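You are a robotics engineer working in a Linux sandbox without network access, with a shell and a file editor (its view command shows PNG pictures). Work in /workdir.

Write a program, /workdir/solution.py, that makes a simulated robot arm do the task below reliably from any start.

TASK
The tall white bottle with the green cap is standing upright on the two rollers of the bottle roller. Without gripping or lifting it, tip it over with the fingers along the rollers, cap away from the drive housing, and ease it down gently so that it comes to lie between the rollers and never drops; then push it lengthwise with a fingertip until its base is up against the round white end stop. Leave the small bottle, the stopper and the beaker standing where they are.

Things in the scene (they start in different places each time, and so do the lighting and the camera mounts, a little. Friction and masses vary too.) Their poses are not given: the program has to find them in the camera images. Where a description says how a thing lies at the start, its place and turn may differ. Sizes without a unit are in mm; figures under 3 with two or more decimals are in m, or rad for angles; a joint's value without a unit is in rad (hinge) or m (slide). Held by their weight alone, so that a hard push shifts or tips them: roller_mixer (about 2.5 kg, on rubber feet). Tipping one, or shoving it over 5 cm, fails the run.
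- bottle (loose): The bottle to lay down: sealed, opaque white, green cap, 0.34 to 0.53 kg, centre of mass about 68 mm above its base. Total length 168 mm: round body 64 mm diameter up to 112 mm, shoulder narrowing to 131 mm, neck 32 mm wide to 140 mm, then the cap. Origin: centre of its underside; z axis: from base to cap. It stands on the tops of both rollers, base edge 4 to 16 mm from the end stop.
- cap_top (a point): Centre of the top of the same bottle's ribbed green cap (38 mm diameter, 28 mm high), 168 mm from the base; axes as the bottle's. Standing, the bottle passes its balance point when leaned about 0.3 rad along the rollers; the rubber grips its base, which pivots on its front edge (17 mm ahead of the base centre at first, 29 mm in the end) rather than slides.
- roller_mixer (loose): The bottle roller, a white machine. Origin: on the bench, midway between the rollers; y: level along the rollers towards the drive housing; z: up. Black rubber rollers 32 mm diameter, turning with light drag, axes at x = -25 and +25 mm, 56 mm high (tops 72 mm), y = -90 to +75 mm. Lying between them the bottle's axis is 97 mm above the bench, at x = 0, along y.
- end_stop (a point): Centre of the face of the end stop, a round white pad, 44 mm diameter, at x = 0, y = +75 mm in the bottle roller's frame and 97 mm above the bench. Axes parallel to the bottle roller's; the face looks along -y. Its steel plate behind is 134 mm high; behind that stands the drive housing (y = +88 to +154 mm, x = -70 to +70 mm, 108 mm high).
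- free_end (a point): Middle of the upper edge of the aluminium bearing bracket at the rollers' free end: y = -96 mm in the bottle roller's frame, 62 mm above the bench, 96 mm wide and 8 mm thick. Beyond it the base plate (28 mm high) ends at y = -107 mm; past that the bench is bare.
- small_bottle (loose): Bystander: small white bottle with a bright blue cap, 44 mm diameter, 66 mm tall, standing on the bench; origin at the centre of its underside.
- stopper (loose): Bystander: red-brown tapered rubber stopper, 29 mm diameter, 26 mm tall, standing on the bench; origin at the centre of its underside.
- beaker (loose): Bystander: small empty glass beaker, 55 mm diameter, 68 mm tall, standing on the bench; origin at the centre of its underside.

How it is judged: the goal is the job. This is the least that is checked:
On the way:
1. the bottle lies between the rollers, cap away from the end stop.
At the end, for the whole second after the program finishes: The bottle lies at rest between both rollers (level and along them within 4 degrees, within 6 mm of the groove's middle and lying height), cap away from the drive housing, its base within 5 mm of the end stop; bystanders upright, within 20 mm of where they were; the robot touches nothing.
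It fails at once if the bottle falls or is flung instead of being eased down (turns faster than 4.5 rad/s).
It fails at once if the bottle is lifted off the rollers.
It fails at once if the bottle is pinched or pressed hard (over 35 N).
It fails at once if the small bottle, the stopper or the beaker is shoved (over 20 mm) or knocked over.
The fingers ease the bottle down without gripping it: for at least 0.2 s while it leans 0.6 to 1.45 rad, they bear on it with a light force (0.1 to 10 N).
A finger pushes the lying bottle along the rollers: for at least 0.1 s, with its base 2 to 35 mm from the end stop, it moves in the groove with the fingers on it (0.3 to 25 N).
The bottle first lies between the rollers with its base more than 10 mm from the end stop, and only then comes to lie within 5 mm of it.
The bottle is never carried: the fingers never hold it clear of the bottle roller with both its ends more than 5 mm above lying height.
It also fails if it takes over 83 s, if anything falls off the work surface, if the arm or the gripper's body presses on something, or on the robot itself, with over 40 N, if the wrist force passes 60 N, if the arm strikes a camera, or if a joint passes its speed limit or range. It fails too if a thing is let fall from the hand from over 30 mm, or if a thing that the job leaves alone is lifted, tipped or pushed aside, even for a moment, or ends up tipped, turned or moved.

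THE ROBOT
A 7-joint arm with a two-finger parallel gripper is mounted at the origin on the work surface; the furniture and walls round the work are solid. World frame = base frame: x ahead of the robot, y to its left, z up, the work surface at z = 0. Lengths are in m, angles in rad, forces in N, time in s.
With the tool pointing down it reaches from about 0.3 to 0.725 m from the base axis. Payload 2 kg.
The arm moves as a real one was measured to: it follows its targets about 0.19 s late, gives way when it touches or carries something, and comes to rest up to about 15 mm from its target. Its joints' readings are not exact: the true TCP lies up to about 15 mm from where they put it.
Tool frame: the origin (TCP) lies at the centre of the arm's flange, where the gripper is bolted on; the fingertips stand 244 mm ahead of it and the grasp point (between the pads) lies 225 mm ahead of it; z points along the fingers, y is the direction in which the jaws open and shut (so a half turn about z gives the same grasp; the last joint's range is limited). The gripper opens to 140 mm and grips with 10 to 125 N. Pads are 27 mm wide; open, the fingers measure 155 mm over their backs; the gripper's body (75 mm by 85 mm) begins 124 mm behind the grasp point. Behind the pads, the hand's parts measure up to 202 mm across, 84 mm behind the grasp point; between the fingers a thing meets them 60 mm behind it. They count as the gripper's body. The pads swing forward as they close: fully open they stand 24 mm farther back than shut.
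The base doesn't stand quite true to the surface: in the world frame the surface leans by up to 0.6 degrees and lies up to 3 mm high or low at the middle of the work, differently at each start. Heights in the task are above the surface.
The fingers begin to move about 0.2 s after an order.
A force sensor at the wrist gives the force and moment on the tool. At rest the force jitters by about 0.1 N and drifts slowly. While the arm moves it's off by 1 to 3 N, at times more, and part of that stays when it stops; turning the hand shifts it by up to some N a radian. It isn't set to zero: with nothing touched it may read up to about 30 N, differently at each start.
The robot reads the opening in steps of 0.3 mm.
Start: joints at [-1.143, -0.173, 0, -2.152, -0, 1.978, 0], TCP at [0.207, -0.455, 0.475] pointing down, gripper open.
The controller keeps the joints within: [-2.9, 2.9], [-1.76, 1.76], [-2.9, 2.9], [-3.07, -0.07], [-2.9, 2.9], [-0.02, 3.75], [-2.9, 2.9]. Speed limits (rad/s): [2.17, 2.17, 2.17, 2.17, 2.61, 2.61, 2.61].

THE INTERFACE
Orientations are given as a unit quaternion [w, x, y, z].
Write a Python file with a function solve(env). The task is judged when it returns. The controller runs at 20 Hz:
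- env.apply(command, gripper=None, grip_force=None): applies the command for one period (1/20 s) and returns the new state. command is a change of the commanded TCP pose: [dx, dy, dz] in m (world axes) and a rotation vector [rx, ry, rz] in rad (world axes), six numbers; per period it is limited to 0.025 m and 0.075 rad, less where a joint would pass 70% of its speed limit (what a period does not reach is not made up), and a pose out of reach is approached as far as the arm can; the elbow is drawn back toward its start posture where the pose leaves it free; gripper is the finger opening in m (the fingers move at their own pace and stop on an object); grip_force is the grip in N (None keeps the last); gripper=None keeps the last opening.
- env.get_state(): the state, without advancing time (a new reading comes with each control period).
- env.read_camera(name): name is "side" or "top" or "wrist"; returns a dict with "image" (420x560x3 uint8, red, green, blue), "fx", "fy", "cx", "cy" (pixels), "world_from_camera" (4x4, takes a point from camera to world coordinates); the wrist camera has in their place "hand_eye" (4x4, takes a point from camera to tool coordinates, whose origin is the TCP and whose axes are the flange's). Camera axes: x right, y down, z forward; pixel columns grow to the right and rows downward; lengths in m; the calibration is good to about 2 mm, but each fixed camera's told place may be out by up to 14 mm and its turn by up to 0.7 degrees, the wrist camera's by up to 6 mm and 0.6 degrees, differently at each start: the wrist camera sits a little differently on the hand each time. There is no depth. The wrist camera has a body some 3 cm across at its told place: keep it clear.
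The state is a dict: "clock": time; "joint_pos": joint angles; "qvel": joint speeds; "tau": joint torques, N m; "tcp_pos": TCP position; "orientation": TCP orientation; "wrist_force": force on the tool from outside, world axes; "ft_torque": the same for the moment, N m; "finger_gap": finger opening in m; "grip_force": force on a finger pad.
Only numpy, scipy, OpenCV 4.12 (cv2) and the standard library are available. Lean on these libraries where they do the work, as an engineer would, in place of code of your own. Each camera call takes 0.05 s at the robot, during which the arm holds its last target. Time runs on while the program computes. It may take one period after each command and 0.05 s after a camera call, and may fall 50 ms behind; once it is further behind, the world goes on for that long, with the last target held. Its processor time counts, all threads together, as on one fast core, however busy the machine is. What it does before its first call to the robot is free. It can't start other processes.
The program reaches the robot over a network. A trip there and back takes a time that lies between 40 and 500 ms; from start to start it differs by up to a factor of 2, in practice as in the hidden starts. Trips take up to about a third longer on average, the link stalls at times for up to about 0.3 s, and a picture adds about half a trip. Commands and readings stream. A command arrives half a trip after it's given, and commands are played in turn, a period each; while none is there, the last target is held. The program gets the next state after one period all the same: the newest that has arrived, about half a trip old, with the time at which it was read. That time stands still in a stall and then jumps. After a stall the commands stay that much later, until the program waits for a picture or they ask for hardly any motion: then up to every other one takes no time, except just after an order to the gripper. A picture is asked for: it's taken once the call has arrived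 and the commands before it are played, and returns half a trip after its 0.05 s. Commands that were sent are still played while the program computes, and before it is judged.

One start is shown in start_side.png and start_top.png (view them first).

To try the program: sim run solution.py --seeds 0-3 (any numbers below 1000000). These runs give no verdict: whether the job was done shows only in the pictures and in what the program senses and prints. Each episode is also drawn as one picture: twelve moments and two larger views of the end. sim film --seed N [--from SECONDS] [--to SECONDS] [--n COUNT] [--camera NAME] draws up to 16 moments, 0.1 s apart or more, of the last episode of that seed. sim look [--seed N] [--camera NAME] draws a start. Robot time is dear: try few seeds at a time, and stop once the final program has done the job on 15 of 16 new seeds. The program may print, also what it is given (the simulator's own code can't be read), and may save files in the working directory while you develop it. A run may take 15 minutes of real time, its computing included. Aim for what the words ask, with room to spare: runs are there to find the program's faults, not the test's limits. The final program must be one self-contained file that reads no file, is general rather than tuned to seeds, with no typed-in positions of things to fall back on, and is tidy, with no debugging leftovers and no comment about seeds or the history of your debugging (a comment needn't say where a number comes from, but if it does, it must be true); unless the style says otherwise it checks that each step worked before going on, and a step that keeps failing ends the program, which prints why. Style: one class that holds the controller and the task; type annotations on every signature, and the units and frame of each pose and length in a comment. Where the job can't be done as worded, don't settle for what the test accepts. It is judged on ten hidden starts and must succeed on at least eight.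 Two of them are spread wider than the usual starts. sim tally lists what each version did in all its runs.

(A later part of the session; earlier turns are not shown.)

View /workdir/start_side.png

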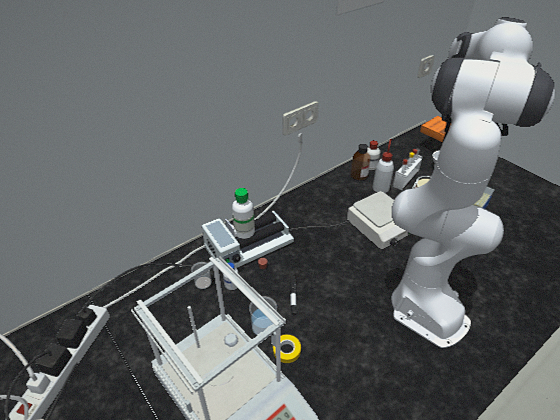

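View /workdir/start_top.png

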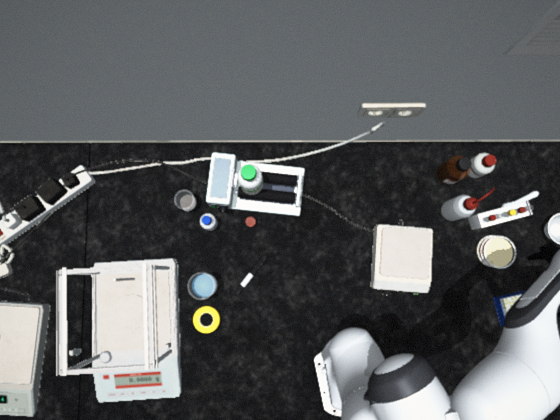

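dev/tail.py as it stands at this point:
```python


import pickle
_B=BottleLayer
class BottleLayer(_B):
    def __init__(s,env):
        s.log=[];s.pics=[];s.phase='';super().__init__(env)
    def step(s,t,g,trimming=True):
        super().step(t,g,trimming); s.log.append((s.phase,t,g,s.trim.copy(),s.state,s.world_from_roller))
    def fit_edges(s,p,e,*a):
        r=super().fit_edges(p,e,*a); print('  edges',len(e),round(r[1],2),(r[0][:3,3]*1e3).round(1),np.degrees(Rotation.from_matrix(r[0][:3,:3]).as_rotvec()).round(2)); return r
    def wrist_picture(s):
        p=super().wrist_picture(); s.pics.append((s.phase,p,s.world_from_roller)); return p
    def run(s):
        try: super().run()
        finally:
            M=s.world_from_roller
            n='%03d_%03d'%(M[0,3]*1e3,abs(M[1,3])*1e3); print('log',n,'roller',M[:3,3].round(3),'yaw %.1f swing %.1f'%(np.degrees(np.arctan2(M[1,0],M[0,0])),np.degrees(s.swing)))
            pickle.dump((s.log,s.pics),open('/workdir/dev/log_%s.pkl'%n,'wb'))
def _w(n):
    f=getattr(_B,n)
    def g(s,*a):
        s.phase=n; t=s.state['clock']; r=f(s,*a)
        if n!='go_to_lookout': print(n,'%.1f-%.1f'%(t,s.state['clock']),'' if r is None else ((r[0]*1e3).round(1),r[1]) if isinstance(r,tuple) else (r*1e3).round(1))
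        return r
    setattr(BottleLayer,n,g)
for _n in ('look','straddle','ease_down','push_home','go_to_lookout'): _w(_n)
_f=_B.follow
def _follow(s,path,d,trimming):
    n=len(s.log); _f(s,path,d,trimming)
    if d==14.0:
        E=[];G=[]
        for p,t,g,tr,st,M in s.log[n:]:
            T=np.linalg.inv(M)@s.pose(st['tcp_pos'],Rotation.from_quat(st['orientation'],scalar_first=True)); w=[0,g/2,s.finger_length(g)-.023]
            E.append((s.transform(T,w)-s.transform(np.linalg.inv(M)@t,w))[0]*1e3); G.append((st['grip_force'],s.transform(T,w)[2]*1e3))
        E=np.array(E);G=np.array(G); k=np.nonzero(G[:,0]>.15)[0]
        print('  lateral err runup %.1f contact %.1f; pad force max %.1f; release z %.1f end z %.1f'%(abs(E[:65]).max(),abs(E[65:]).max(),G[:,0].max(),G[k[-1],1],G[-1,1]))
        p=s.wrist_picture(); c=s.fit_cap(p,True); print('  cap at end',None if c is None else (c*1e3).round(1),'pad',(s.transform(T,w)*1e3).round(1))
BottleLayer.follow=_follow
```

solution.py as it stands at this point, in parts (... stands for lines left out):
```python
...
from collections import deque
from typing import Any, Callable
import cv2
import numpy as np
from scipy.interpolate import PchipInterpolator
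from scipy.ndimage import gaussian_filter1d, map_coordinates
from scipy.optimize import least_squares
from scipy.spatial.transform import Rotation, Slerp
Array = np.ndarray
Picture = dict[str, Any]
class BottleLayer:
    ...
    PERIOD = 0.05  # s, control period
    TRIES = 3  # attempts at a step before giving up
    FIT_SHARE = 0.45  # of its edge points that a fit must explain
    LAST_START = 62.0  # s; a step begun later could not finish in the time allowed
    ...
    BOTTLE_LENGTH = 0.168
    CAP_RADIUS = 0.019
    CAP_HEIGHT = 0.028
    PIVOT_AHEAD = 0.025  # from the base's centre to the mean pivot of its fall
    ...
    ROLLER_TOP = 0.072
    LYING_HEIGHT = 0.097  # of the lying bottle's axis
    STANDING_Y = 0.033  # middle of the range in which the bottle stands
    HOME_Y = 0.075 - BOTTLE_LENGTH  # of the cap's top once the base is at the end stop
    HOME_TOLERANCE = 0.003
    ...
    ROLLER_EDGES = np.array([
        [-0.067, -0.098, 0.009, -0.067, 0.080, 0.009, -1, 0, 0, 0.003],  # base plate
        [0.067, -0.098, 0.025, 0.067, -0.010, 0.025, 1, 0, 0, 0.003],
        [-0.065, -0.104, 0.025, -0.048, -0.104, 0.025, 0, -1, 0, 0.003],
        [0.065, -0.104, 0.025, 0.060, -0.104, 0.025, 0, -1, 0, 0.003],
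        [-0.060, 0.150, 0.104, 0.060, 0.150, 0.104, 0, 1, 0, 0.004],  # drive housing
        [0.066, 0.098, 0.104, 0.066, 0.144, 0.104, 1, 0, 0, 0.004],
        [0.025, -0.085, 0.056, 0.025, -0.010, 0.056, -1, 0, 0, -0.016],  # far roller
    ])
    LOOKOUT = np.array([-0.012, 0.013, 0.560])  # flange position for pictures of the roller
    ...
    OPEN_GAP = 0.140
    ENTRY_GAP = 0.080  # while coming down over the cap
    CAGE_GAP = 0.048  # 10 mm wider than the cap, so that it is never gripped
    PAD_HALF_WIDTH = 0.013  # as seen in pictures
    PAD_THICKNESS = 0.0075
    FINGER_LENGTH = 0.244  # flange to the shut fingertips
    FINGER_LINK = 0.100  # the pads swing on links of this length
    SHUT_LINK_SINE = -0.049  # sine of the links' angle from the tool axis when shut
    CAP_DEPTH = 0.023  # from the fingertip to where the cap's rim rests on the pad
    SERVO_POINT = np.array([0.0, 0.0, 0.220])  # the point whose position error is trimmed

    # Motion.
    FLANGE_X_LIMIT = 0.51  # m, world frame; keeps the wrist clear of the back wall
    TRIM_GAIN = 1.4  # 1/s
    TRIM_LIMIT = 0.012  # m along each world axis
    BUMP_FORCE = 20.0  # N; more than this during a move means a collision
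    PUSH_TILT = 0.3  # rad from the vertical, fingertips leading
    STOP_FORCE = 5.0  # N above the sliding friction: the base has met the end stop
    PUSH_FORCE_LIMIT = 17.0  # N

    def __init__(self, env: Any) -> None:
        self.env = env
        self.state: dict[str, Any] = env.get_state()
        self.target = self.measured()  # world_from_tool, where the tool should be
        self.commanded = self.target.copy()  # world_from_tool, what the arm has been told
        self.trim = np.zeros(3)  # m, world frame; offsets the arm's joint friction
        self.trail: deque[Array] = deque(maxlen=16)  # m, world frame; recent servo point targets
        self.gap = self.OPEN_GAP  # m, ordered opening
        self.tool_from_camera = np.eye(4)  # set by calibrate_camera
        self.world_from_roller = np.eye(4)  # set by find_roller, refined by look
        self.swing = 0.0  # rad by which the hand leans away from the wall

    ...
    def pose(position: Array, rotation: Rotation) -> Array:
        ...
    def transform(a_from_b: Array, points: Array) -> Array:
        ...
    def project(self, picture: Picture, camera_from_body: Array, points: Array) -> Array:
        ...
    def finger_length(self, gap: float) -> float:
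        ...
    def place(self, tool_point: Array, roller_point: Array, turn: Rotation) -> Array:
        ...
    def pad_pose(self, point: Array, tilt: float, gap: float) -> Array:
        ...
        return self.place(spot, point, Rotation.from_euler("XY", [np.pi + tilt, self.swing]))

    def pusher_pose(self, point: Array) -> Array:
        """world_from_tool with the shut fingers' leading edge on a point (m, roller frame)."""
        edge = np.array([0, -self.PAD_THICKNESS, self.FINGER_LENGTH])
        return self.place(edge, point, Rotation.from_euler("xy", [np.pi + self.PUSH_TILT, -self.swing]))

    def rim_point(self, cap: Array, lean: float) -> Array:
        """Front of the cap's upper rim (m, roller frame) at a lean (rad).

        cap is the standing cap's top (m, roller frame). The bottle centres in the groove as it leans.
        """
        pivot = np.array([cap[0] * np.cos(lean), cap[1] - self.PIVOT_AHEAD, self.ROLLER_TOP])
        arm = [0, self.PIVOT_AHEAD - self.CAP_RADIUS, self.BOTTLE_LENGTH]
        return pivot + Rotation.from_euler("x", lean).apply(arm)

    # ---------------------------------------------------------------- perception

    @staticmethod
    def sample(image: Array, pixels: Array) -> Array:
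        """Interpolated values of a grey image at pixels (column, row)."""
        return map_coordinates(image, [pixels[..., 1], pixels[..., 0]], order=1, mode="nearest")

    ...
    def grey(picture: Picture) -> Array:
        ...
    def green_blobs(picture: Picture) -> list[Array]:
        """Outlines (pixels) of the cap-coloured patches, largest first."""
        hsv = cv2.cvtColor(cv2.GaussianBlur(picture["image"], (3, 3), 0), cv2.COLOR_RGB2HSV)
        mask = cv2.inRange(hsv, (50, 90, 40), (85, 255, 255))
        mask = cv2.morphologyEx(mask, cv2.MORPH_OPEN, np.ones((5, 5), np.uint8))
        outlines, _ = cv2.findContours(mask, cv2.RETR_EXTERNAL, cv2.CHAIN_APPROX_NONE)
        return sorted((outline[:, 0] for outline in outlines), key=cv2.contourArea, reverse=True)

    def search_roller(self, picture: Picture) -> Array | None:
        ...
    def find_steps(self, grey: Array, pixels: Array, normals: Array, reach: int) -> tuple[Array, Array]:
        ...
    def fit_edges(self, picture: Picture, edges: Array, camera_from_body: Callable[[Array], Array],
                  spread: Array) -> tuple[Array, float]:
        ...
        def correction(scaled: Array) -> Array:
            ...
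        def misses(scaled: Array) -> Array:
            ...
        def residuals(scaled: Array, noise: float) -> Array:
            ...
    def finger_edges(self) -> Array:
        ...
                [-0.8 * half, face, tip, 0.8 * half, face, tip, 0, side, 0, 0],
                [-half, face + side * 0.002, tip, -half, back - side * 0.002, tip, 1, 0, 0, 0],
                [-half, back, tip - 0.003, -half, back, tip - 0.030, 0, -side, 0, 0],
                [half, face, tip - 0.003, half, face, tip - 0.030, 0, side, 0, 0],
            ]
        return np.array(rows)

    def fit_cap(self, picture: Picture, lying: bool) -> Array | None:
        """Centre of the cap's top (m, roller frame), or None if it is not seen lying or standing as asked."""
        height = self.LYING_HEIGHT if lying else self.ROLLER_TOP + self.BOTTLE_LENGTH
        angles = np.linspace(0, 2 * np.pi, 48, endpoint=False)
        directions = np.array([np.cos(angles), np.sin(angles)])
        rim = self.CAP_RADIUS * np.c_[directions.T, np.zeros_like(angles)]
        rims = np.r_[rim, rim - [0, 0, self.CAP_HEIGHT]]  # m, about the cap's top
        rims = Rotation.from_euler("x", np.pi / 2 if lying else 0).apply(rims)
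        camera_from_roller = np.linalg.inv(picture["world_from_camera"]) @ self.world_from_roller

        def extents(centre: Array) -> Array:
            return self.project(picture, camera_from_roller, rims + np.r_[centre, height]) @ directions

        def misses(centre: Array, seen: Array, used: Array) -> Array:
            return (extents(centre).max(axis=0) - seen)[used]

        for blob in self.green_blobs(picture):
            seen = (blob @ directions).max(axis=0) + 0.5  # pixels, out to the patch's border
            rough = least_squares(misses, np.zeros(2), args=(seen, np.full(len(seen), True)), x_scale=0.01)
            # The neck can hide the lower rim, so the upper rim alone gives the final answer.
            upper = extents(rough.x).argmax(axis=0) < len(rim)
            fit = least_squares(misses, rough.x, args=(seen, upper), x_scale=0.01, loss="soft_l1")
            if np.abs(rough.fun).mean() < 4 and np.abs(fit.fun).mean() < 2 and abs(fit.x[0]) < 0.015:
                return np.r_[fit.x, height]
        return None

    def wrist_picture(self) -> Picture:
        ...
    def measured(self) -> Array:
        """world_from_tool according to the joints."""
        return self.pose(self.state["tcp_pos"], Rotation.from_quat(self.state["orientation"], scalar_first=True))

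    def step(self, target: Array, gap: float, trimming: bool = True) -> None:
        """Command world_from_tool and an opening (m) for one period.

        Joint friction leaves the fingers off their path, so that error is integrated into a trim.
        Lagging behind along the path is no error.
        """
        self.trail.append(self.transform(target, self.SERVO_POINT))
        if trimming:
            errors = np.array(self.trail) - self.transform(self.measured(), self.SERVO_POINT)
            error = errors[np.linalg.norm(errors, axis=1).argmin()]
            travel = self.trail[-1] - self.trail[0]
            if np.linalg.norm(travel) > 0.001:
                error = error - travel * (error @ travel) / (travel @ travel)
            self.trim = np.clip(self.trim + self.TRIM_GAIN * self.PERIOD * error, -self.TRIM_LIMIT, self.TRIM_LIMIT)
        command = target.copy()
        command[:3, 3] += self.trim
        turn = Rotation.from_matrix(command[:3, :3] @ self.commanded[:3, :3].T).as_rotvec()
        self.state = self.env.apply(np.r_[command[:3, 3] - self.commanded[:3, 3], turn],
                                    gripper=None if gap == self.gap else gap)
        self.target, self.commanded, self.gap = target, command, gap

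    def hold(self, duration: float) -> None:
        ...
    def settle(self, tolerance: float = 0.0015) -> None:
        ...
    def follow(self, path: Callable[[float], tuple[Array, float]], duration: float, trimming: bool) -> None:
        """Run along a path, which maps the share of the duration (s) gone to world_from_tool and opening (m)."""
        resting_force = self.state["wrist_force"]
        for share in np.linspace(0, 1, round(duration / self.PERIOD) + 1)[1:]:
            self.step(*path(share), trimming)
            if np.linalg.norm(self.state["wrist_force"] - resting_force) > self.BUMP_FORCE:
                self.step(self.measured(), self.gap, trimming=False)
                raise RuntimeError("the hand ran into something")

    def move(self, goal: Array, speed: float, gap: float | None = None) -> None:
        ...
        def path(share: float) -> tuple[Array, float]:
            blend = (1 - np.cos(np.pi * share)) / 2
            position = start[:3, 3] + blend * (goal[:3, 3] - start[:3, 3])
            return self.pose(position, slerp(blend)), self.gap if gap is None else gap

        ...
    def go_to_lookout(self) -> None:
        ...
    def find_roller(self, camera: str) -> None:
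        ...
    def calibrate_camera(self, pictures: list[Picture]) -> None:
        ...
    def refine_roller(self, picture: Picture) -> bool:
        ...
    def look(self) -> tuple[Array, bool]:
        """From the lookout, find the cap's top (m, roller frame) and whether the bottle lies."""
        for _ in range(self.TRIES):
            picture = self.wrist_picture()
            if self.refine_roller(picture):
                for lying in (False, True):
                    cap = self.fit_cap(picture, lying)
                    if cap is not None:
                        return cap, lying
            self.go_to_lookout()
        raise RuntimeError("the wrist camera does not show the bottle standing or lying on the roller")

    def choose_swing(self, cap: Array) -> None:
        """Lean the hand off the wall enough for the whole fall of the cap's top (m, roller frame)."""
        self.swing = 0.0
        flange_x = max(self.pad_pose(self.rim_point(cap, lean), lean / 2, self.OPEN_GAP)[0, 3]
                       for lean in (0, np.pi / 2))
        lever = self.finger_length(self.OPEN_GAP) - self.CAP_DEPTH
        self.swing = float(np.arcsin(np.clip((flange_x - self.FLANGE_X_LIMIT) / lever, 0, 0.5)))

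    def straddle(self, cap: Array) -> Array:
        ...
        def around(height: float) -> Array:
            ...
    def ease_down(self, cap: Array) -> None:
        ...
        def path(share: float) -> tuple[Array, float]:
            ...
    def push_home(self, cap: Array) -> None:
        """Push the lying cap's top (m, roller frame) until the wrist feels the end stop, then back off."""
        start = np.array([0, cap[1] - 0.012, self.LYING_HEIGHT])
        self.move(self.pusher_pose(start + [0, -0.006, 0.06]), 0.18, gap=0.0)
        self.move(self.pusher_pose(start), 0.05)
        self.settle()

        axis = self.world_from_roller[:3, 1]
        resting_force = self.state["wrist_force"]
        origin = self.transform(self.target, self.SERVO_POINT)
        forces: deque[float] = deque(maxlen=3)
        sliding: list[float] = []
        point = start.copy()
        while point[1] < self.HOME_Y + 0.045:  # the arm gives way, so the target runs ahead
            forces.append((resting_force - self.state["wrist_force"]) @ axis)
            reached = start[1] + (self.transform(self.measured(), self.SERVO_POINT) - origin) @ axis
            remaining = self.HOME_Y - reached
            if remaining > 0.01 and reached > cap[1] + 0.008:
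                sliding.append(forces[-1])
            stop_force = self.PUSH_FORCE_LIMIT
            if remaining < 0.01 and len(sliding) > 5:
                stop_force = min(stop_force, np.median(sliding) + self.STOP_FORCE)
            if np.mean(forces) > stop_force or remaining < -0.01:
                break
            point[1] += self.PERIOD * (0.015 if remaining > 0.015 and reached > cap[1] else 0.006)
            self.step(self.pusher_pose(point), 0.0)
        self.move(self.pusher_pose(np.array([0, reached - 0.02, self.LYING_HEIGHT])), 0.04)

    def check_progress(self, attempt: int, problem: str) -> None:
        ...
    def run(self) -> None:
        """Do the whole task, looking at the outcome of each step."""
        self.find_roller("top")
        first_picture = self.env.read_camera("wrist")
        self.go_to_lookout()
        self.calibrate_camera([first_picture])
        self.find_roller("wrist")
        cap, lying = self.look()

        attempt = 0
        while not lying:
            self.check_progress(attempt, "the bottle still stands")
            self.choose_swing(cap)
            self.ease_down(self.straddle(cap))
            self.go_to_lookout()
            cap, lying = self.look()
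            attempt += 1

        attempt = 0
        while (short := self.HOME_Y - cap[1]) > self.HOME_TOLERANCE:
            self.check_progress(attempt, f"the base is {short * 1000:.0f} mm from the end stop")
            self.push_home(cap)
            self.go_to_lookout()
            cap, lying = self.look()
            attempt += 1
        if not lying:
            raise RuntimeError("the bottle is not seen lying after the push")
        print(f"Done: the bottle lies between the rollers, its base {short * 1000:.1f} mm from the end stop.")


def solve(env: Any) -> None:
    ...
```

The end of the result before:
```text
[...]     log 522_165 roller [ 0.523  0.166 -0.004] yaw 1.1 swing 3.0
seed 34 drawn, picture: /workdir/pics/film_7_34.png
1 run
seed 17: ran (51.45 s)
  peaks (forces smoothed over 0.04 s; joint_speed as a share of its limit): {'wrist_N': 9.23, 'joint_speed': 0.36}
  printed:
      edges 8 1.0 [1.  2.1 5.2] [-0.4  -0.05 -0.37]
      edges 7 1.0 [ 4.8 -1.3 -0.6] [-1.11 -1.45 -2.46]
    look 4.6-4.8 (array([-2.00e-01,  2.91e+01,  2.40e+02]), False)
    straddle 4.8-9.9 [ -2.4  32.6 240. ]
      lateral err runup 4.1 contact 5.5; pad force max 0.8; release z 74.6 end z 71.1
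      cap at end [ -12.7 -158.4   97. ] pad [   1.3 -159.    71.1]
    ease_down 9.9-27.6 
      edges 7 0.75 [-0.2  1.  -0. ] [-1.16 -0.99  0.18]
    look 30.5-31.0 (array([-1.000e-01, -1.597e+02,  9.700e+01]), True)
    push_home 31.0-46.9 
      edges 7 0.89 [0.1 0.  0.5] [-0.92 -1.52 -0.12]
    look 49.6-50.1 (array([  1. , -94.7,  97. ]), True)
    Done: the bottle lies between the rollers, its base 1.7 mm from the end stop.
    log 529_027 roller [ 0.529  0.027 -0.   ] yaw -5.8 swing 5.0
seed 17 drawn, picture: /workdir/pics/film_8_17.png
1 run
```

```bash
cd /workdir; cat > dev/e.py <<'E'
import sys; sys.path.insert(0,'.')
import pickle,numpy as np,cv2
from solution import *
np.set_printoptions(precision=1,suppress=True,linewidth=200)
B=BottleLayer.__new__(BottleLayer); inv=np.linalg.inv
ims=[]
for n in sys.argv[1:]:
    L,P=pickle.load(open(f'dev/log_{n}.pkl','rb'))
    for ph,p,M in P:
        if ph!='ease_down': continue
        V=inv(p['world_from_camera'])@M
        im=cv2.resize(p['image'][...,::-1],None,fx=2,fy=2,interpolation=cv2.INTER_CUBIC)
        im=(255*(im/255.)**.6).astype(np.uint8)
        def poly(pts,c): cv2.polylines(im,[np.round(B.project(p,V,np.array(pts))*2).astype(np.int32)],True,c,1)
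        poly([(-.07,-.107,.028),(.07,-.107,.028),(.07,.088,.028),(-.07,.088,.028)],(0,0,255))
        poly([(-.07,.088,.108),(.07,.088,.108),(.07,.154,.108),(-.07,.154,.108)],(0,0,255))
        poly([(-.048,-.096,.062),(.048,-.096,.062)],(0,0,255))
        B.world_from_roller=M; c=B.fit_cap(p,True)
        for x,col in ((0,(255,0,0)),(c[0],(0,255,255))): poly([(x+.019*np.cos(a),c[1],.097+.019*np.sin(a)) for a in np.linspace(0,6.28,30)],col)
        ims.append(im)
cv2.imwrite('m.png',np.vstack(ims))
E
python3 dev/e.py 529_024 522_165
```

View /workdir/m.png

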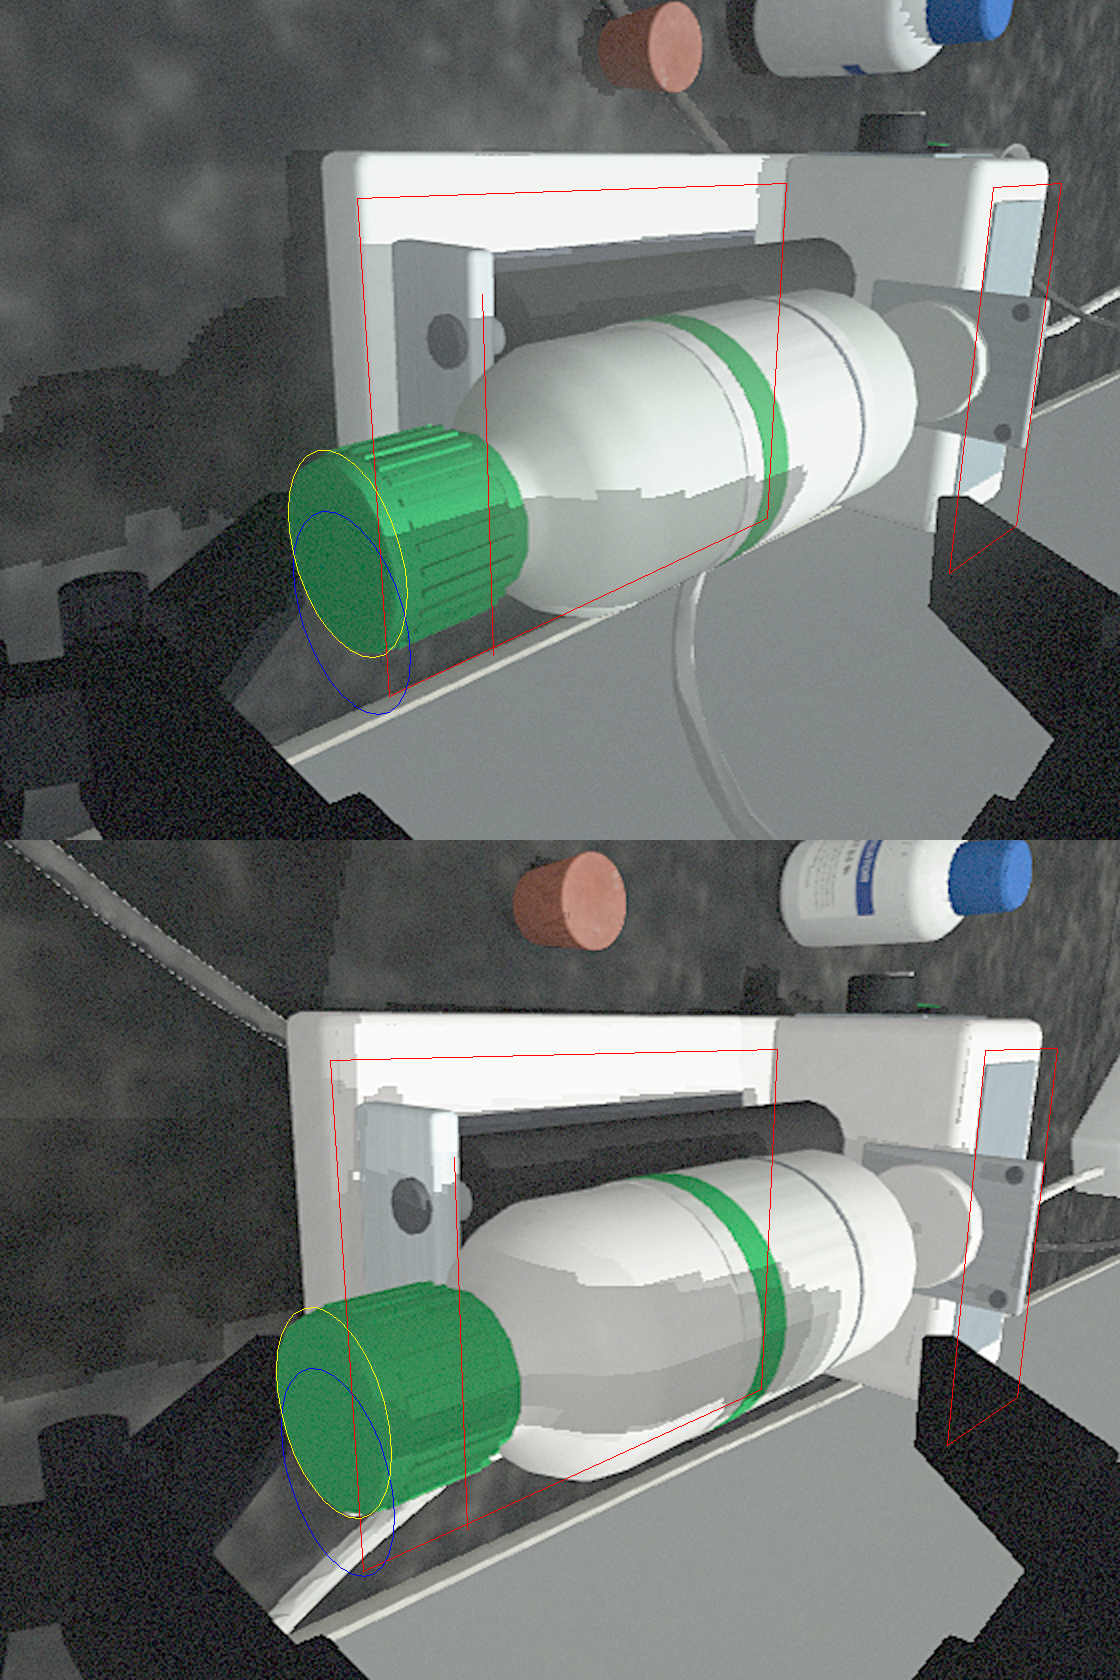

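```bash
cd /workdir; python3 dev/l.py 529_024 ease_down | cut -c1-140; python3 - <<'E'
import pickle,glob,cv2,numpy as np,sys
sys.path.insert(0,'.')
from solution import *
for f in glob.glob('dev/log_*.pkl'):
    L,P=pickle.load(open(f,'rb'))
    for ph,p,M in P:
        b=BottleLayer.green_blobs(p)[0]; m=np.zeros((420,560),np.uint8); cv2.fillPoly(m,[cv2.convexHull(b)],1); m=cv2.erode(m,np.ones((5,5)))
        h=cv2.cvtColor(cv2.GaussianBlur(p['image'],(3,3),0),cv2.COLOR_RGB2HSV)[m>0]
        print(f[8:15],ph,np.percentile(h,[2,50,98],axis=0).T.astype(int).tolist())
E
```

```text
go_to_lookout
look
straddle
ease_down
10.96 [  1.9  -8.6 240. ] [  3.3  -8.6 239.2] trim [ 6.2 -1.4  0.5] F [0. 0. 0.] gap 80.0 79.9 0.0
11.21 [  1.9  -6.1 239.9] [  3.3  -8.7 239.3] trim [ 5.9 -1.4  0.6] F [-0.  -0.2 -0.1] gap 80.0 79.9 0.0
11.46 [  1.9  -1.4 239.9] [  3.3  -7.3 239.9] trim [ 5.6 -1.4  0.6] F [-0.3  0.  -0.2] gap 80.0 79.9 0.0
11.71 [  1.9   2.7 240. ] [  3.2  -2.9 240. ] trim [ 5.2 -1.4  0.5] F [ 0.6  0.3 -0.1] gap 80.0 79.9 0.0
11.97 [  2.    3.7 240.1] [  3.2   2.  239.8] trim [ 4.9 -1.4  0.4] F [0.3 0.3 0.2] gap 80.0 79.9 0.0
12.21 [  2.    2.7 240.1] [  3.2   3.  239.7] trim [ 4.7 -1.5  0.4] F [-0.   0.1 -0.3] gap 80.0 79.9 0.0
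12.46 [  2.    1.5 240. ] [  3.2   2.2 239.6] trim [ 4.4 -1.5  0.4] F [0.3 0.1 0.1] gap 80.0 79.9 0.0
12.72 [  2.  -0. 240.] [  3.   -1.5 239.5] trim [ 4.1 -1.4  0.6] F [ 0.4  0.1 -0.2] gap 80.0 79.9 0.0
12.96 [  2.   -1.7 239.9] [  2.8  -5.2 239.4] trim [ 3.7 -1.2  1.2] F [-0.5 -0.2 -0.1] gap 80.0 79.9 0.0
13.21 [  1.9  -3.6 239.8] [  2.6  -8.1 239. ] trim [ 3.3 -0.9  2.2] F [0.3 0.2 0.3] gap 80.0 79.9 0.0
13.46 [  1.9  -5.7 239.7] [  3.1  -9.8 238.9] trim [ 2.9 -0.6  3.3] F [-0.4  0.5  0.5] gap 80.0 79.9 0.0
13.71 [  1.9  -7.9 239.5] [  3.8 -11.3 239.1] trim [ 2.3 -0.3  4.3] F [ 0.5  0.4 -0.1] gap 80.0 79.9 0.0
13.97 [  1.9 -10.2 239.3] [  4.3 -13.  239.3] trim [ 1.4 -0.1  5.1] F [-0.4  0.7  0.4] gap 80.0 79.9 0.0
14.22 [  1.9 -12.7 239. ] [  4.5 -14.8 240.1] trim [0.4 0.  5.6] F [ 0.1  0.2 -0.1] gap 80.0 79.9 0.0
14.46 [  1.9 -15.3 238.7] [  4.7 -16.6 240.6] trim [-0.6  0.1  5.7] F [ 0.3 -0.  -0.2] gap 80.0 79.9 0.0
14.71 [  1.9 -18.  238.3] [  4.9 -18.6 240.7] trim [-1.7  0.   5.6] F [-0.   0.1 -0. ] gap 78.0 79.9 0.0
14.96 [  1.9 -20.8 237.9] [  5.2 -20.6 240.3] trim [-2.9 -0.   5.3] F [-0.1  0.1 -0.2] gap 75.0 78.1 0.0
15.22 [  1.9 -23.7 237.4] [  5.6 -23.8 239.8] trim [-4.2 -0.1  5. ] F [ 0.3  0.8 -0.4] gap 71.9 74.9 0.0
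15.46 [  1.9 -26.9 236.8] [  5.9 -26.6 239.1] trim [-5.6 -0.1  4.7] F [-0.2  0.7  0.1] gap 68.6 72.0 0.2
15.72 [  1.9 -30.2 236.1] [  5.3 -29.8 238.3] trim [-7.1 -0.2  4.4] F [-0.1  0.2  0. ] gap 65.0 68.6 0.1
15.97 [  1.9 -33.6 235.3] [  4.1 -33.6 237.5] trim [-8.2 -0.2  4.2] F [-0.6 -0.   0.9] gap 61.2 65.1 0.1
16.22 [  1.9 -37.3 234.4] [  2.2 -37.5 236.5] trim [-8.8 -0.2  3.9] F [ 0.2 -0.1  1. ] gap 57.2 61.3 0.1
16.46 [  1.9 -41.1 233.3] [  0.1 -41.  235.6] trim [-8.7 -0.2  3.7] F [1.1 0.2 0.8] gap 53.0 57.2 0.0
16.71 [  1.8 -45.1 232.1] [ -2.2 -44.6 235. ] trim [-7.9 -0.2  3.3] F [0.5 0.6 0.4] gap 48.6 53.1 0.0
16.96 [  1.8 -49.2 230.7] [ -4.2 -48.  234.3] trim [-6.2 -0.2  2.7] F [ 0.5 -0.1  1.1] gap 48.0 48.7 0.0
17.05 [  1.8 -53.5 229.1] [ -4.7 -49.5 233.4] trim [-4.  -0.1  2.2] F [0.  0.5 1. ] gap 48.0 48.0 0.0
17.47 [  1.8 -57.8 227.4] [ -3.  -54.1 230.1] trim [-1.9  0.   1.8] F [0.2 0.1 0.3] gap 48.0 48.0 0.0
17.71 [  1.8 -62.3 225.5] [ -2.1 -55.1 229.3] trim [-0.4  0.   1.8] F [-0.6 -0.2 -0.3] gap 48.0 48.0 0.0
17.97 [  1.7 -66.9 223.3] [ -0.7 -60.9 226.8] trim [0.7 0.  1.8] F [-0.  -0.6 -0.2] gap 48.0 48.0 0.0
18.21 [  1.7 -71.6 220.9] [  0.8 -65.8 224.6] trim [1.3 0.  2. ] F [ 0.4 -0.5  0.1] gap 48.0 48.0 0.1
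18.46 [  1.7 -76.8 218.1] [  1.5 -70.3 222.2] trim [ 1.5 -0.   2.1] F [-0.4 -0.7 -0.1] gap 48.4 48.0 0.1
18.71 [  1.6 -82.4 214.8] [  1.4 -75.  219.6] trim [ 1.5 -0.1  2.3] F [-0.6 -0.1 -0.1] gap 53.1 48.0 0.1
18.97 [  1.6 -88.3 210.9] [  1.  -80.6 216.5] trim [ 1.6 -0.1  2.4] F [-0.1 -0.3 -0. ] gap 58.3 49.3 0.3
19.21 [  1.5 -94.4 206.6] [  0.7 -86.3 213.2] trim [ 1.8 -0.2  2.4] F [-0.6  0.  -0.5] gap 63.7 53.7 0.3
19.46 [   1.5 -100.5  201.8] [  0.4 -92.6 209.2] trim [ 2.  -0.1  2.4] F [ 0.2 -0.1 -1. ] gap 69.4 59.1 0.3
19.71 [   1.4 -106.6  196.5] [  0.3 -99.1 204.7] trim [ 2.4 -0.   2.3] F [-0.1 -0.3 -1.1] gap 75.3 64.5 0.4
19.96 [   1.3 -112.6  190.8] [   0.1 -105.6  199.6] trim [2.7 0.2 2. ] F [ 0.4  0.3 -1.8] gap 81.3 70.2 0.5
20.21 [   1.3 -118.4  184.7] [   0.2 -111.8  194. ] trim [3.1 0.5 1.8] F [ 0.1 -0.3 -1.1] gap 87.4 76.2 0.5
20.46 [   1.2 -123.9  178.4] [   0.4 -117.7  188. ] trim [3.3 0.8 1.5] F [ 0.5 -0.2 -1.5] gap 93.6 82.2 0.6
20.71 [   1.1 -129.   171.7] [   0.7 -123.5  181.5] trim [3.5 1.2 1.3] F [-0.5  0.1 -1. ] gap 99.7 88.2 0.6
20.97 [   1.  -133.8  164.9] [   0.9 -129.1  174.5] trim [3.5 1.7 1. ] F [-0.1 -1.3 -1. ] gap 105.7 94.5 0.5
21.21 [   0.9 -138.1  158.1] [   1.  -134.   167.7] trim [3.4 2.3 0.8] F [ 0.1 -0.4 -0.9] gap 111.7 100.5 0.7
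21.47 [   0.9 -141.9  151.3] [   0.9 -138.8  160.4] trim [3.3 3.1 0.6] F [-0.2 -1.3 -1. ] gap 117.4 106.8 0.6
21.71 [   0.8 -145.3  144.6] [   0.6 -142.6  153.8] trim [3.2 3.9 0.4] F [-0.7 -1.  -0.9] gap 122.8 112.5 0.7
21.96 [   0.7 -148.2  138.2] [   0.1 -145.6  147. ] trim [3.2 4.6 0.3] F [-0.9 -0.4 -1.6] gap 128.0 118.2 0.7
22.22 [   0.6 -150.7  132.1] [  -0.6 -147.1  140. ] trim [3.4 5.1 0.3] F [ 0.5 -0.8 -1.4] gap 132.8 123.6 0.6
22.46 [   0.6 -152.8  126.2] [  -1.3 -148.6  133.9] trim [3.8 5.1 0.3] F [-0.6 -0.7 -1.4] gap 137.3 128.6 0.7
22.71 [   0.5 -154.8  120. ] [  -1.9 -150.   128.2] trim [4.5 4.9 0.3] F [-0.2  0.2 -0.9] gap 140.0 133.4 0.7
22.97 [   0.4 -156.5  113.7] [  -2.2 -151.3  122.6] trim [5.3 4.3 0.4] F [-0.2 -1.6 -1.2] gap 140.0 138.1 0.7
23.22 [   0.3 -158.   107.3] [  -2.2 -152.9  116.9] trim [6.2 3.1 0.7] F [-0.4 -0.7 -1.8] gap 140.0 140.0 0.7
23.46 [   0.3 -159.3  101. ] [  -2.  -154.4  110.7] trim [7.  1.8 1.1] F [-0.6 -0.4 -1.8] gap 140.0 140.0 0.6
23.71 [   0.2 -160.2   94.9] [  -1.4 -156.   104.4] trim [7.7 0.5 1.5] F [ 0.2  0.1 -1.4] gap 140.0 140.0 0.5
23.96 [   0.1 -160.9   89.1] [  -0.8 -157.5   98.6] trim [ 8.1 -0.6  1.8] F [-0.5 -0.5 -1.5] gap 140.0 140.0 0.5
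24.21 [   0.1 -161.4   83.8] [  -0.2 -159.    93.3] trim [ 8.3 -1.5  1.9] F [ 0.1  0.1 -1.2] gap 140.0 140.0 0.5
24.47 [   0.  -161.6   79.1] [   0.1 -160.    88.2] trim [ 8.3 -2.1  2. ] F [ 0.2  0.3 -1.4] gap 140.0 140.0 0.5
24.72 [  -0.  -161.8   75. ] [   0.1 -160.3   83.8] trim [ 8.3 -2.6  2.1] F [ 0.1 -0.2 -1.2] gap 140.0 140.0 0.6
24.97 [  -0.1 -161.8   71.8] [   0.2 -160.5   79.8] trim [ 8.2 -3.   2.1] F [-0.8 -0.6 -1. ] gap 140.0 140.0 0.3
25.22 [  -0.1 -161.8   69.6] [   0.4 -161.    77.8] trim [ 8.1 -3.4  2.1] F [-0.8 -0.4 -0.6] gap 140.0 140.0 0.3
25.46 [  -0.1 -161.7   68. ] [   1.4 -161.1   76. ] trim [ 7.8 -3.6  2.1] F [-0.3  0.1 -0.3] gap 140.0 140.0 0.0
25.72 [  -0.1 -161.7   66.8] [   2.1 -160.8   74.3] trim [ 7.  -3.9  2.1] F [-0.   0.2 -0.3] gap 140.0 140.0 0.0
26.32 [  -0.1 -161.7   66.2] [   2.5 -161.2   71.9] trim [ 6.3 -4.1  2.1] F [-0.1 -0.1  0.2] gap 140.0 140.0 0.0
26.57 [  -0.1 -161.7   66.2] [   2.6 -161.2   71.9] trim [ 6.3 -4.1  2.1] F [ 0.3 -0.1  0.4] gap 140.0 140.0 0.0
26.82 [  -0.1 -161.7   66.3] [   3.1 -161.    72.1] trim [ 6.1 -4.2  1.7] F [-0.3 -0.1 -0.1] gap 140.0 140.0 0.0
27.06 [  -0.1 -163.8   68.4] [   3.8 -161.3   71.9] trim [ 4.8 -4.7 -0.4] F [-0.7 -0.3 -0.2] gap 140.0 140.0 0.0
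27.32 [  -0.1 -168.5   73.3] [   6.7 -165.2   70.5] trim [ 3.  -5.4 -1.9] F [ 0.1  0.6 -0.3] gap 140.0 140.0 0.0
27.57 [  -0.1 -174.8   80.3] [   9.2 -172.4   68.7] trim [ 0.2 -5.4 -1.8] F [-0.2  0.5 -0.6] gap 140.0 140.0 0.0
27.82 [  -0.1 -181.2   87.9] [   8.3 -179.4   74.1] trim [-2.8 -4.4 -0.1] F [-0.  -0.4  0.4] gap 140.0 140.0 0.0
28.07 [  -0.1 -185.9   93.9] [   6.2 -183.6   85.1] trim [-5.2 -3.5  1.2] F [ 0.2  0.2 -0.3] gap 140.0 140.0 0.0
28.32 [  -0.1 -187.7   96.2] [   3.5 -186.1   93.4] trim [-6.6 -3.4  1.4] F [-0.1 -0.5 -0.4] gap 140.0 140.0 0.0
28.57 [  -0.1 -187.7   96.2] [   0.8 -186.8   96.7] trim [-6.8 -3.4  1.3] F [ 0.2  0.2 -0.9] gap 140.0 140.0 0.0
go_to_lookout
look
push_home
go_to_lookout
look
529_024 go_to_lookout [[68, 69, 70], [116, 156, 185], [85, 140, 226]]
529_024 look [[68, 69, 70], [116, 156, 185], [86, 141, 228]]
529_024 straddle [[67, 69, 70], [122, 179, 202], [75, 123, 207]]
529_024 straddle [[67, 70, 70], [124, 179, 201], [74, 122, 205]]
529_024 ease_down [[69, 70, 71], [174, 198, 215], [62, 92, 159]]
529_024 look [[69, 70, 71], [158, 185, 198], [73, 106, 129]]
529_024 look [[68, 69, 70], [132, 163, 181], [82, 108, 135]]
479_174 look [[69, 70, 70], [178, 187, 195], [100, 114, 225]]
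479_174 straddle [[69, 70, 70], [182, 189, 200], [91, 104, 207]]
479_174 look [[69, 70, 71], [163, 192, 202], [92, 99, 105]]
479_174 look [[69, 70, 70], [180, 193, 205], [86, 93, 100]]
522_165 go_to_lookout [[68, 69, 69], [173, 182, 197], [93, 164, 185]]
522_165 look [[68, 69, 69], [174, 181, 197], [93, 165, 186]]
522_165 straddle [[68, 69, 70], [187, 197, 212], [72, 95, 124]]
522_165 ease_down [[68, 69, 70], [192, 203, 215], [78, 85, 103]]
522_165 look [[68, 69, 69], [179, 202, 211], [105, 172, 217]]
522_165 look [[68, 69, 69], [177, 202, 209], [109, 174, 218]]
529_027 go_to_lookout [[68, 69, 69], [179, 186, 207], [80, 221, 225]]
529_027 look [[68, 69, 69], [180, 187, 205], [79, 220, 224]]
529_027 straddle [[68, 69, 69], [183, 193, 205], [91, 149, 234]]
529_027 straddle [[68, 69, 69], [183, 193, 204], [92, 167, 235]]
529_027 ease_down [[68, 69, 69], [193, 202, 210], [96, 109, 195]]
529_027 look [[65, 69, 69], [87, 204, 211], [100, 165, 201]]
529_027 look [[68, 69, 69], [189, 204, 212], [102, 167, 207]]
```

```bash
cd /workdir; python3 - <<'E'
s=open('solution.py').read()
def rep(a,b):
    global s
    assert s.count(a)==1,a
    s=s.replace(a,b)
def between(a,b,new):
    global s
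    i=s.index(a); j=s.index(b,i); s=s[:i]+new+s[j:]
between("    def rim_point","    # ---------------------------------------------------------------- perc",'''    def leaning_point(self, cap: Array, lean: float, ahead: float) -> Array:
        """The point (m, roller frame) on the cap's top that lies ahead (m) of its centre, at a lean (rad).

        cap is the standing cap's top (m, roller frame). The bottle centres in the groove as it leans.
        """
        pivot = np.array([cap[0] * np.cos(lean), cap[1] - self.PIVOT_AHEAD, self.ROLLER_TOP])
        return pivot + Rotation.from_euler("x", lean).apply([0, self.PIVOT_AHEAD - ahead, self.BOTTLE_LENGTH])

    def cradle(self, cap: Array, lean: float) -> tuple[Array, float]:
        """world_from_tool and opening (m) with which the front pad bears the bottle at a lean (rad).

        cap is the standing cap's top (m, roller frame). The cage is narrow around the balance
        point; after that the rear pad opens out of the bottle's way.
        """
        gap = float(np.interp(lean, [0.17, 0.35, 0.55, 1.3],
                              [self.ENTRY_GAP, self.CAGE_GAP, self.CAGE_GAP, self.OPEN_GAP]))
        rim = self.leaning_point(cap, lean, self.CAP_RADIUS)
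        return self.pad_pose(rim, float(self.PAD_TILT(lean)), gap), gap

''')
rep('''    PUSH_TILT =''','''    # Leans (rad) between which the bottle is lowered. Up to the first pause comes a run-up clear
    # of the cap, in which the joints take up their friction; the last is below the lying cap.
    STAGE_LEANS = (0.05, 0.55, 0.8, 1.05, 1.3, 1.66)
    STAGE_TIMES = (6.0, 1.8, 1.8, 1.8, 3.0)  # s
    PAD_TILT = PchipInterpolator([0.05, 0.5, 1.0, 1.66], [-0.08, 0.4, 0.68, np.pi / 4])  # rad, by lean
    PUSH_TILT =''')
rep('''    TRIM_GAIN = 1.4  # 1/s
''','''    TRIM_RATE = 1.8  # 1/s, integral gain
    TRIM_GAIN = 0.4  # proportional gain
''')
rep("TRIM_LIMIT = 0.012","TRIM_LIMIT = 0.014")
rep('''        self.trail:''','''        self.error = np.zeros(3)  # m, world frame; smoothed error of the servo point
        self.reading_time = self.state["clock"]  # s, of the last reading used for the trim
        self.trail:''')
rep('''        if trimming:
            errors''','''        if trimming and self.state["clock"] > self.reading_time:
            self.reading_time = self.state["clock"]
            errors''')
rep('''            self.trim = np.clip(self.trim + self.TRIM_GAIN * self.PERIOD * error, -self.TRIM_LIMIT, self.TRIM_LIMIT)
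''','''            self.error += 0.5 * (error - self.error)
            self.trim = np.clip(self.trim + self.TRIM_RATE * self.PERIOD * error, -self.TRIM_LIMIT, self.TRIM_LIMIT)
''')
rep("command[:3, 3] += self.trim\n","command[:3, 3] += self.trim + self.TRIM_GAIN * self.error\n")
rep("so that error is integrated into a trim.","so that error is fed back as a trim.")
rep("(50, 90, 40)","(50, 90, 32)")
between("    def fit_cap","        angles =",'''    def fit_cap(self, picture: Picture, height: float, lean: float) -> Array | None:
        """Centre of the cap's top (m, roller frame), or None if no cap is seen at that height (m) and lean (rad)."""
''')
rep('np.pi / 2 if lying else 0).apply','lean).apply')
rep("abs(fit.x[0]) < 0.015","abs(fit.x[0]) < 0.025")
rep('''                for lying in (False, True):
                    cap = self.fit_cap(picture, lying)
                    if cap is not None:
                        return cap, lying
''','''                for height, lean in ((self.ROLLER_TOP + self.BOTTLE_LENGTH, 0), (self.LYING_HEIGHT, np.pi / 2)):
                    cap = self.fit_cap(picture, height, lean)
                    if cap is not None:
                        return cap, lean > 0
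''')
between("    def choose_swing","        axis = self.world_from_roller[:3, 1]",'''    def register(self, expected: Array, lean: float, axes: tuple[int, int, int], problem: str) -> float:
        """Check that the cap's top is near where it is expected (m, roller frame) at a lean (rad).

        The error of the joint readings changes with the arm's posture, so world_from_roller is
        shifted to agree with the picture, along the roller axes flagged. Returns the shift's size (m).
        """
        for _ in range(self.TRIES):
            seen = self.fit_cap(self.wrist_picture(), expected[2], lean)
            if seen is not None and np.linalg.norm(seen - expected) < 0.02:
                shift = (seen - expected) * axes
                self.world_from_roller = self.world_from_roller @ self.pose(shift, Rotation.identity())
                return float(np.linalg.norm(shift))
        raise RuntimeError(problem)

    def choose_swing(self, cap: Array) -> None:
        """Lean the hand off the wall enough for the whole fall of the cap's top (m, roller frame)."""
        self.swing = 0.0
        flange_x = max(self.cradle(cap, lean)[0][0, 3] for lean in self.STAGE_LEANS)
        lever = self.finger_length(self.OPEN_GAP) - self.CAP_DEPTH
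        self.swing = float(np.arcsin(np.clip((flange_x - self.FLANGE_X_LIMIT) / lever, 0, 0.5)))

    def straddle(self, cap: Array) -> None:
        """Bring the pads down on both sides of the standing cap's top (m, roller frame)."""
        def around(height: float) -> Array:
            return self.pad_pose(cap + [0, -self.ENTRY_GAP / 2, height], 0, self.ENTRY_GAP)

        self.move(around(self.CAP_DEPTH + 0.02), 0.1, self.ENTRY_GAP)
        for _ in range(self.TRIES):
            self.move(around(0), 0.035)
            self.settle(0.0025)
            if self.register(cap, 0, (1, 1, 0), "the cap is not seen between the pads") < 0.008:
                return
        raise RuntimeError("the pads do not come to centre on the cap")

    def lower(self, cap: Array, first: float, last: float, duration: float) -> None:
        """Take the cradle from one lean (rad) to another in a duration (s); cap is as for cradle."""
        self.move(self.cradle(cap, first)[0], 0.02)
        self.follow(lambda share: self.cradle(cap, first + share * (last - first)), duration, trimming=True)

    def ease_down(self, cap: Array) -> None:
        """Tip and lower the bottle, given its standing cap's top (m, roller frame), and slip the pad out."""
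        for first, last, duration in zip(self.STAGE_LEANS, self.STAGE_LEANS[1:], self.STAGE_TIMES):
            self.lower(cap, first, last, duration)
            if last < np.pi / 2:
                self.hold(0.3)
                behind = self.transform(self.measured(), self.SERVO_POINT) - self.trail[-1]  # m, world frame
                expected = self.leaning_point(cap, last, 0) + behind @ self.world_from_roller[:3, :3] * [0, 1, 1]
                self.register(expected, last, (1, 0, 0), "the cap is not seen resting on the front pad")
        self.settle(0.004)
        clear = self.leaning_point(cap, np.pi / 2, self.CAP_RADIUS) + [0, -0.026, 0.018]  # m, roller frame
        self.move(self.pad_pose(clear, np.pi / 6, self.OPEN_GAP), 0.035)
        self.settle(0.005)

    def push_home(self, cap: Array) -> None:
        """Push the lying cap's top (m, roller frame) until the wrist feels the end stop, then back off."""
        start = np.array([0, cap[1] - 0.010, self.LYING_HEIGHT])  # m, roller frame
        self.move(self.pusher_pose(start + [0, -0.006, 0.06]), 0.18, self.ENTRY_GAP)
        self.hold(0.5)
        self.register(cap, np.pi / 2, (1, 1, 0), "the lying cap is not seen ahead of the fingers")
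        self.move(self.pusher_pose(start + [0, -0.006, 0.05]), 0.05, gap=0.0)
        self.move(self.pusher_pose(start), 0.05)
        self.settle(0.0025)

''')
rep("self.ease_down(self.straddle(cap))","self.straddle(cap)\n            self.ease_down(cap)")
rep('''        """Run along a path, which maps the share of the duration (s) gone to world_from_tool and opening (m)."""
''','''        """Run smoothly along a path in a duration (s); it maps 0..1 to world_from_tool and opening (m)."""
''')
rep('''        for share in np.linspace(0, 1, round(duration / self.PERIOD) + 1)[1:]:
            self.step(*path(share), trimming)
''','''        for phase in np.linspace(0, np.pi, round(duration / self.PERIOD) + 1)[1:]:
            self.step(*path((1 - np.cos(phase)) / 2), trimming)
''')
rep('''            blend = (1 - np.cos(np.pi * share)) / 2
            position = start[:3, 3] + blend *''','''            position = start[:3, 3] + share *''')
rep("slerp(blend)","slerp(share)")
rep("0.015 if remaining > 0.015 and reached > cap[1] else 0.006","0.015 if remaining > 0.012 else 0.006")
open('solution.py','w').write(s)

t=open('dev/tail.py').read()
t=t[:t.index('_f=_B.follow')]+'''
def _reg(s,e,lean,axes,pr):
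    M=s.world_from_roller; fc=s.fit_cap; out=[]
    s.fit_cap=lambda *a:(out.append(fc(*a)),out[-1])[1]
    try: return _B.register(s,e,lean,axes,pr)
    finally:
        del s.fit_cap; print('  reg %.2f'%lean,[None if o is None else ((o-e)[:2]*1e3).round(1).tolist() for o in out],end='')
BottleLayer.register=_reg
def _lower(s,cap,a,b,d):
    n=len(s.log); _B.lower(s,cap,a,b,d)
    E=[];G=[]
    for p,t,g,tr,st,M in s.log[-int(d*20*(.55 if a<.1 else 1)):]:
        T=np.linalg.inv(M)@s.pose(st['tcp_pos'],Rotation.from_quat(st['orientation'],scalar_first=True)); w=[0,g/2,s.finger_length(g)-.023]
        E.append((s.transform(T,w)-s.transform(np.linalg.inv(M)@t,w))[0]*1e3); G.append((st['grip_force'],s.transform(T,w)[2]*1e3))
    E=np.array(E);G=np.array(G); k=np.nonzero(G[:,0]>.15)[0]
    print('\\n  to %.2f lat %.1f..%.1f padF %.1f'%(b,E.min(),E.max(),G[:,0].max()),end='')
    if b>1.5:
        print(' release z %.1f end z %.1f'%(G[k[-1],1] if len(k) else -1,G[-1,1]),end='')
        if END_PIC:
            s.hold(.3);p=s.wrist_picture(); c=s.fit_cap(p,.097,np.pi/2); print('  cap at end',None if c is None else (c*1e3).round(1),end='')
        print()
BottleLayer.lower=_lower
END_PIC=True
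'''
open('dev/tail.py','w').write(t)
E
cat solution.py dev/tail.py > dev/run.py; for s in 38 35 15; do sim run dev/run.py --seeds $s; done
```

```text
seed 38: ran (40.33 s)
  peaks (forces smoothed over 0.04 s; joint_speed as a share of its limit): {'wrist_N': 1.72, 'joint_speed': 0.31}
  printed:
      edges 8 1.0 [-1.1 -2.9  1.3] [-0.2   0.05 -0.24]
      edges 7 1.0 [ 1.5 -1.2  2.7] [-1.56 -1.67 -1.52]
    look 4.4-4.6 (array([  2.7,  27.4, 240. ]), False)
      reg 0.00 [[-0.8, 3.9]]straddle 4.6-7.3 
    
      to 0.55 lat -4.8..3.8 padF 0.3  reg 0.55 [[-9.7, -0.1]]
      to 0.80 lat -5.1..8.9 padF 0.5  reg 0.80 [[-8.3, -1.1]]
      to 1.05 lat -3.6..6.5 padF 0.7  reg 1.05 [[-8.8, 1.4]]
      to 1.30 lat -4.2..6.4 padF 0.9  reg 1.30 [[-11.7, 2.9]]
      to 1.66 lat -5.5..6.5 padF 0.8 release z 71.2 end z 71.2  cap at end None
    ease_down 7.3-31.4 
      edges 7 0.15 [-11.9  11.5 -41.8] [ 0.32 -0.18 -0.02]
      edges 7 0.29 [ -6.1  15.1 -47.1] [ 0.49 -0.47 -3.27]
      edges 7 0.27 [ -4.1  16.5 -48.6] [ 0.33 -0.47 -4.66]
    log 490_021 roller [ 0.49  -0.021  0.001] yaw 0.8 swing 4.4
    Stopped: the wrist camera does not show the bottle standing or lying on the roller.
seed 38 drawn, picture: /workdir/pics/film_9_38.png
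1 run
seed 35: ran (54.77 s)
  peaks (forces smoothed over 0.04 s; joint_speed as a share of its limit): {'wrist_N': 10.63, 'joint_speed': 0.3}
  printed:
      edges 8 1.0 [-1.  -2.4 -4.3] [-0.26  0.15  0.41]
      edges 7 1.0 [ 3.6  2.3 -0.3] [-1.08 -1.16 -1.91]
    look 4.7-4.9 (array([ -0.4,  26. , 240. ]), False)
      reg 0.00 [[-1.0, 3.6]]straddle 4.9-7.6 
    
      to 0.55 lat -3.1..3.2 padF 0.6  reg 0.55 [[-0.8, 0.0]]
      to 0.80 lat -2.0..1.6 padF 0.4  reg 0.80 [[-0.3, 1.0]]
      to 1.05 lat -1.6..0.1 padF 0.6  reg 1.05 [[0.2, 2.0]]
      to 1.30 lat -2.2..0.3 padF 0.7  reg 1.30 [[-0.6, 2.8]]
      to 1.66 lat -1.8..1.3 padF 1.0 release z 75.8 end z 71.4  cap at end [  -5.8 -165.3   97. ]
    ease_down 7.6-31.6 
      edges 7 0.88 [ 2.6 -3.5 -0.3] [-1.64 -0.77  0.02]
    look 34.6-34.9 (array([   2.2, -165.1,   97. ]), True)
      reg 1.57 [[-7.5, 0.0]]push_home 34.9-50.3 
      edges 7 0.89 [8.1 0.5 1. ] [-1.09 -1.2  -0.05]
    look 53.0-53.4 (array([  0.5, -94.1,  97. ]), True)
    Done: the bottle lies between the rollers, its base 1.1 mm from the end stop.
    log 471_037 roller [0.471 0.038 0.   ] yaw 8.4 swing 0.0
seed 35 drawn, picture: /workdir/pics/film_10_35.png
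1 run
seed 15: ran (55.19 s)
  peaks (forces smoothed over 0.04 s; joint_speed as a share of its limit): {'wrist_N': 12.22, 'joint_speed': 0.4}
  printed:
      edges 8 1.0 [ 5.6 -0.4  4.2] [-0.23  0.12  0.09]
      edges 7 1.0 [ 6.2  3.2 -2.4] [-0.81 -1.95 -1.48]
    look 5.5-5.8 (array([  0.9,  26.6, 240. ]), False)
      reg 0.00 [[-4.3, 1.8]]straddle 5.8-9.2 
    
      to 0.55 lat -1.6..0.5 padF 0.3  reg 0.55 [[-3.5, -0.7]]
      to 0.80 lat -1.1..2.3 padF 0.4  reg 0.80 [[-2.6, -0.1]]
      to 1.05 lat -3.2..1.5 padF 0.5  reg 1.05 [[-2.0, 0.3]]
      to 1.30 lat -1.1..2.2 padF 0.8  reg 1.30 [[-2.9, 1.0]]
      to 1.66 lat -2.8..2.4 padF 0.7 release z 76.7 end z 68.6  cap at end [  -2.  -166.7   97. ]
    ease_down 9.2-32.9 
      edges 7 0.75 [15.3 -0.6 -0.8] [-1.43 -1.23  0.13]
    look 35.9-36.6 (array([  -4.6, -164.4,   97. ]), True)
      reg 1.57 [[-6.8, -2.1]]push_home 36.6-50.8 
      edges 7 0.88 [6.5 2.1 0.9] [-0.8  -1.67  0.02]
    look 53.5-53.8 (array([ -0.7, -95.2,  97. ]), True)
    Done: the bottle lies between the rollers, its base 2.2 mm from the end stop.
    log 505_239 roller [ 0.505  0.239 -0.003] yaw -13.9 swing 0.0
seed 15 drawn, picture: /workdir/pics/film_11_15.png
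1 run
```

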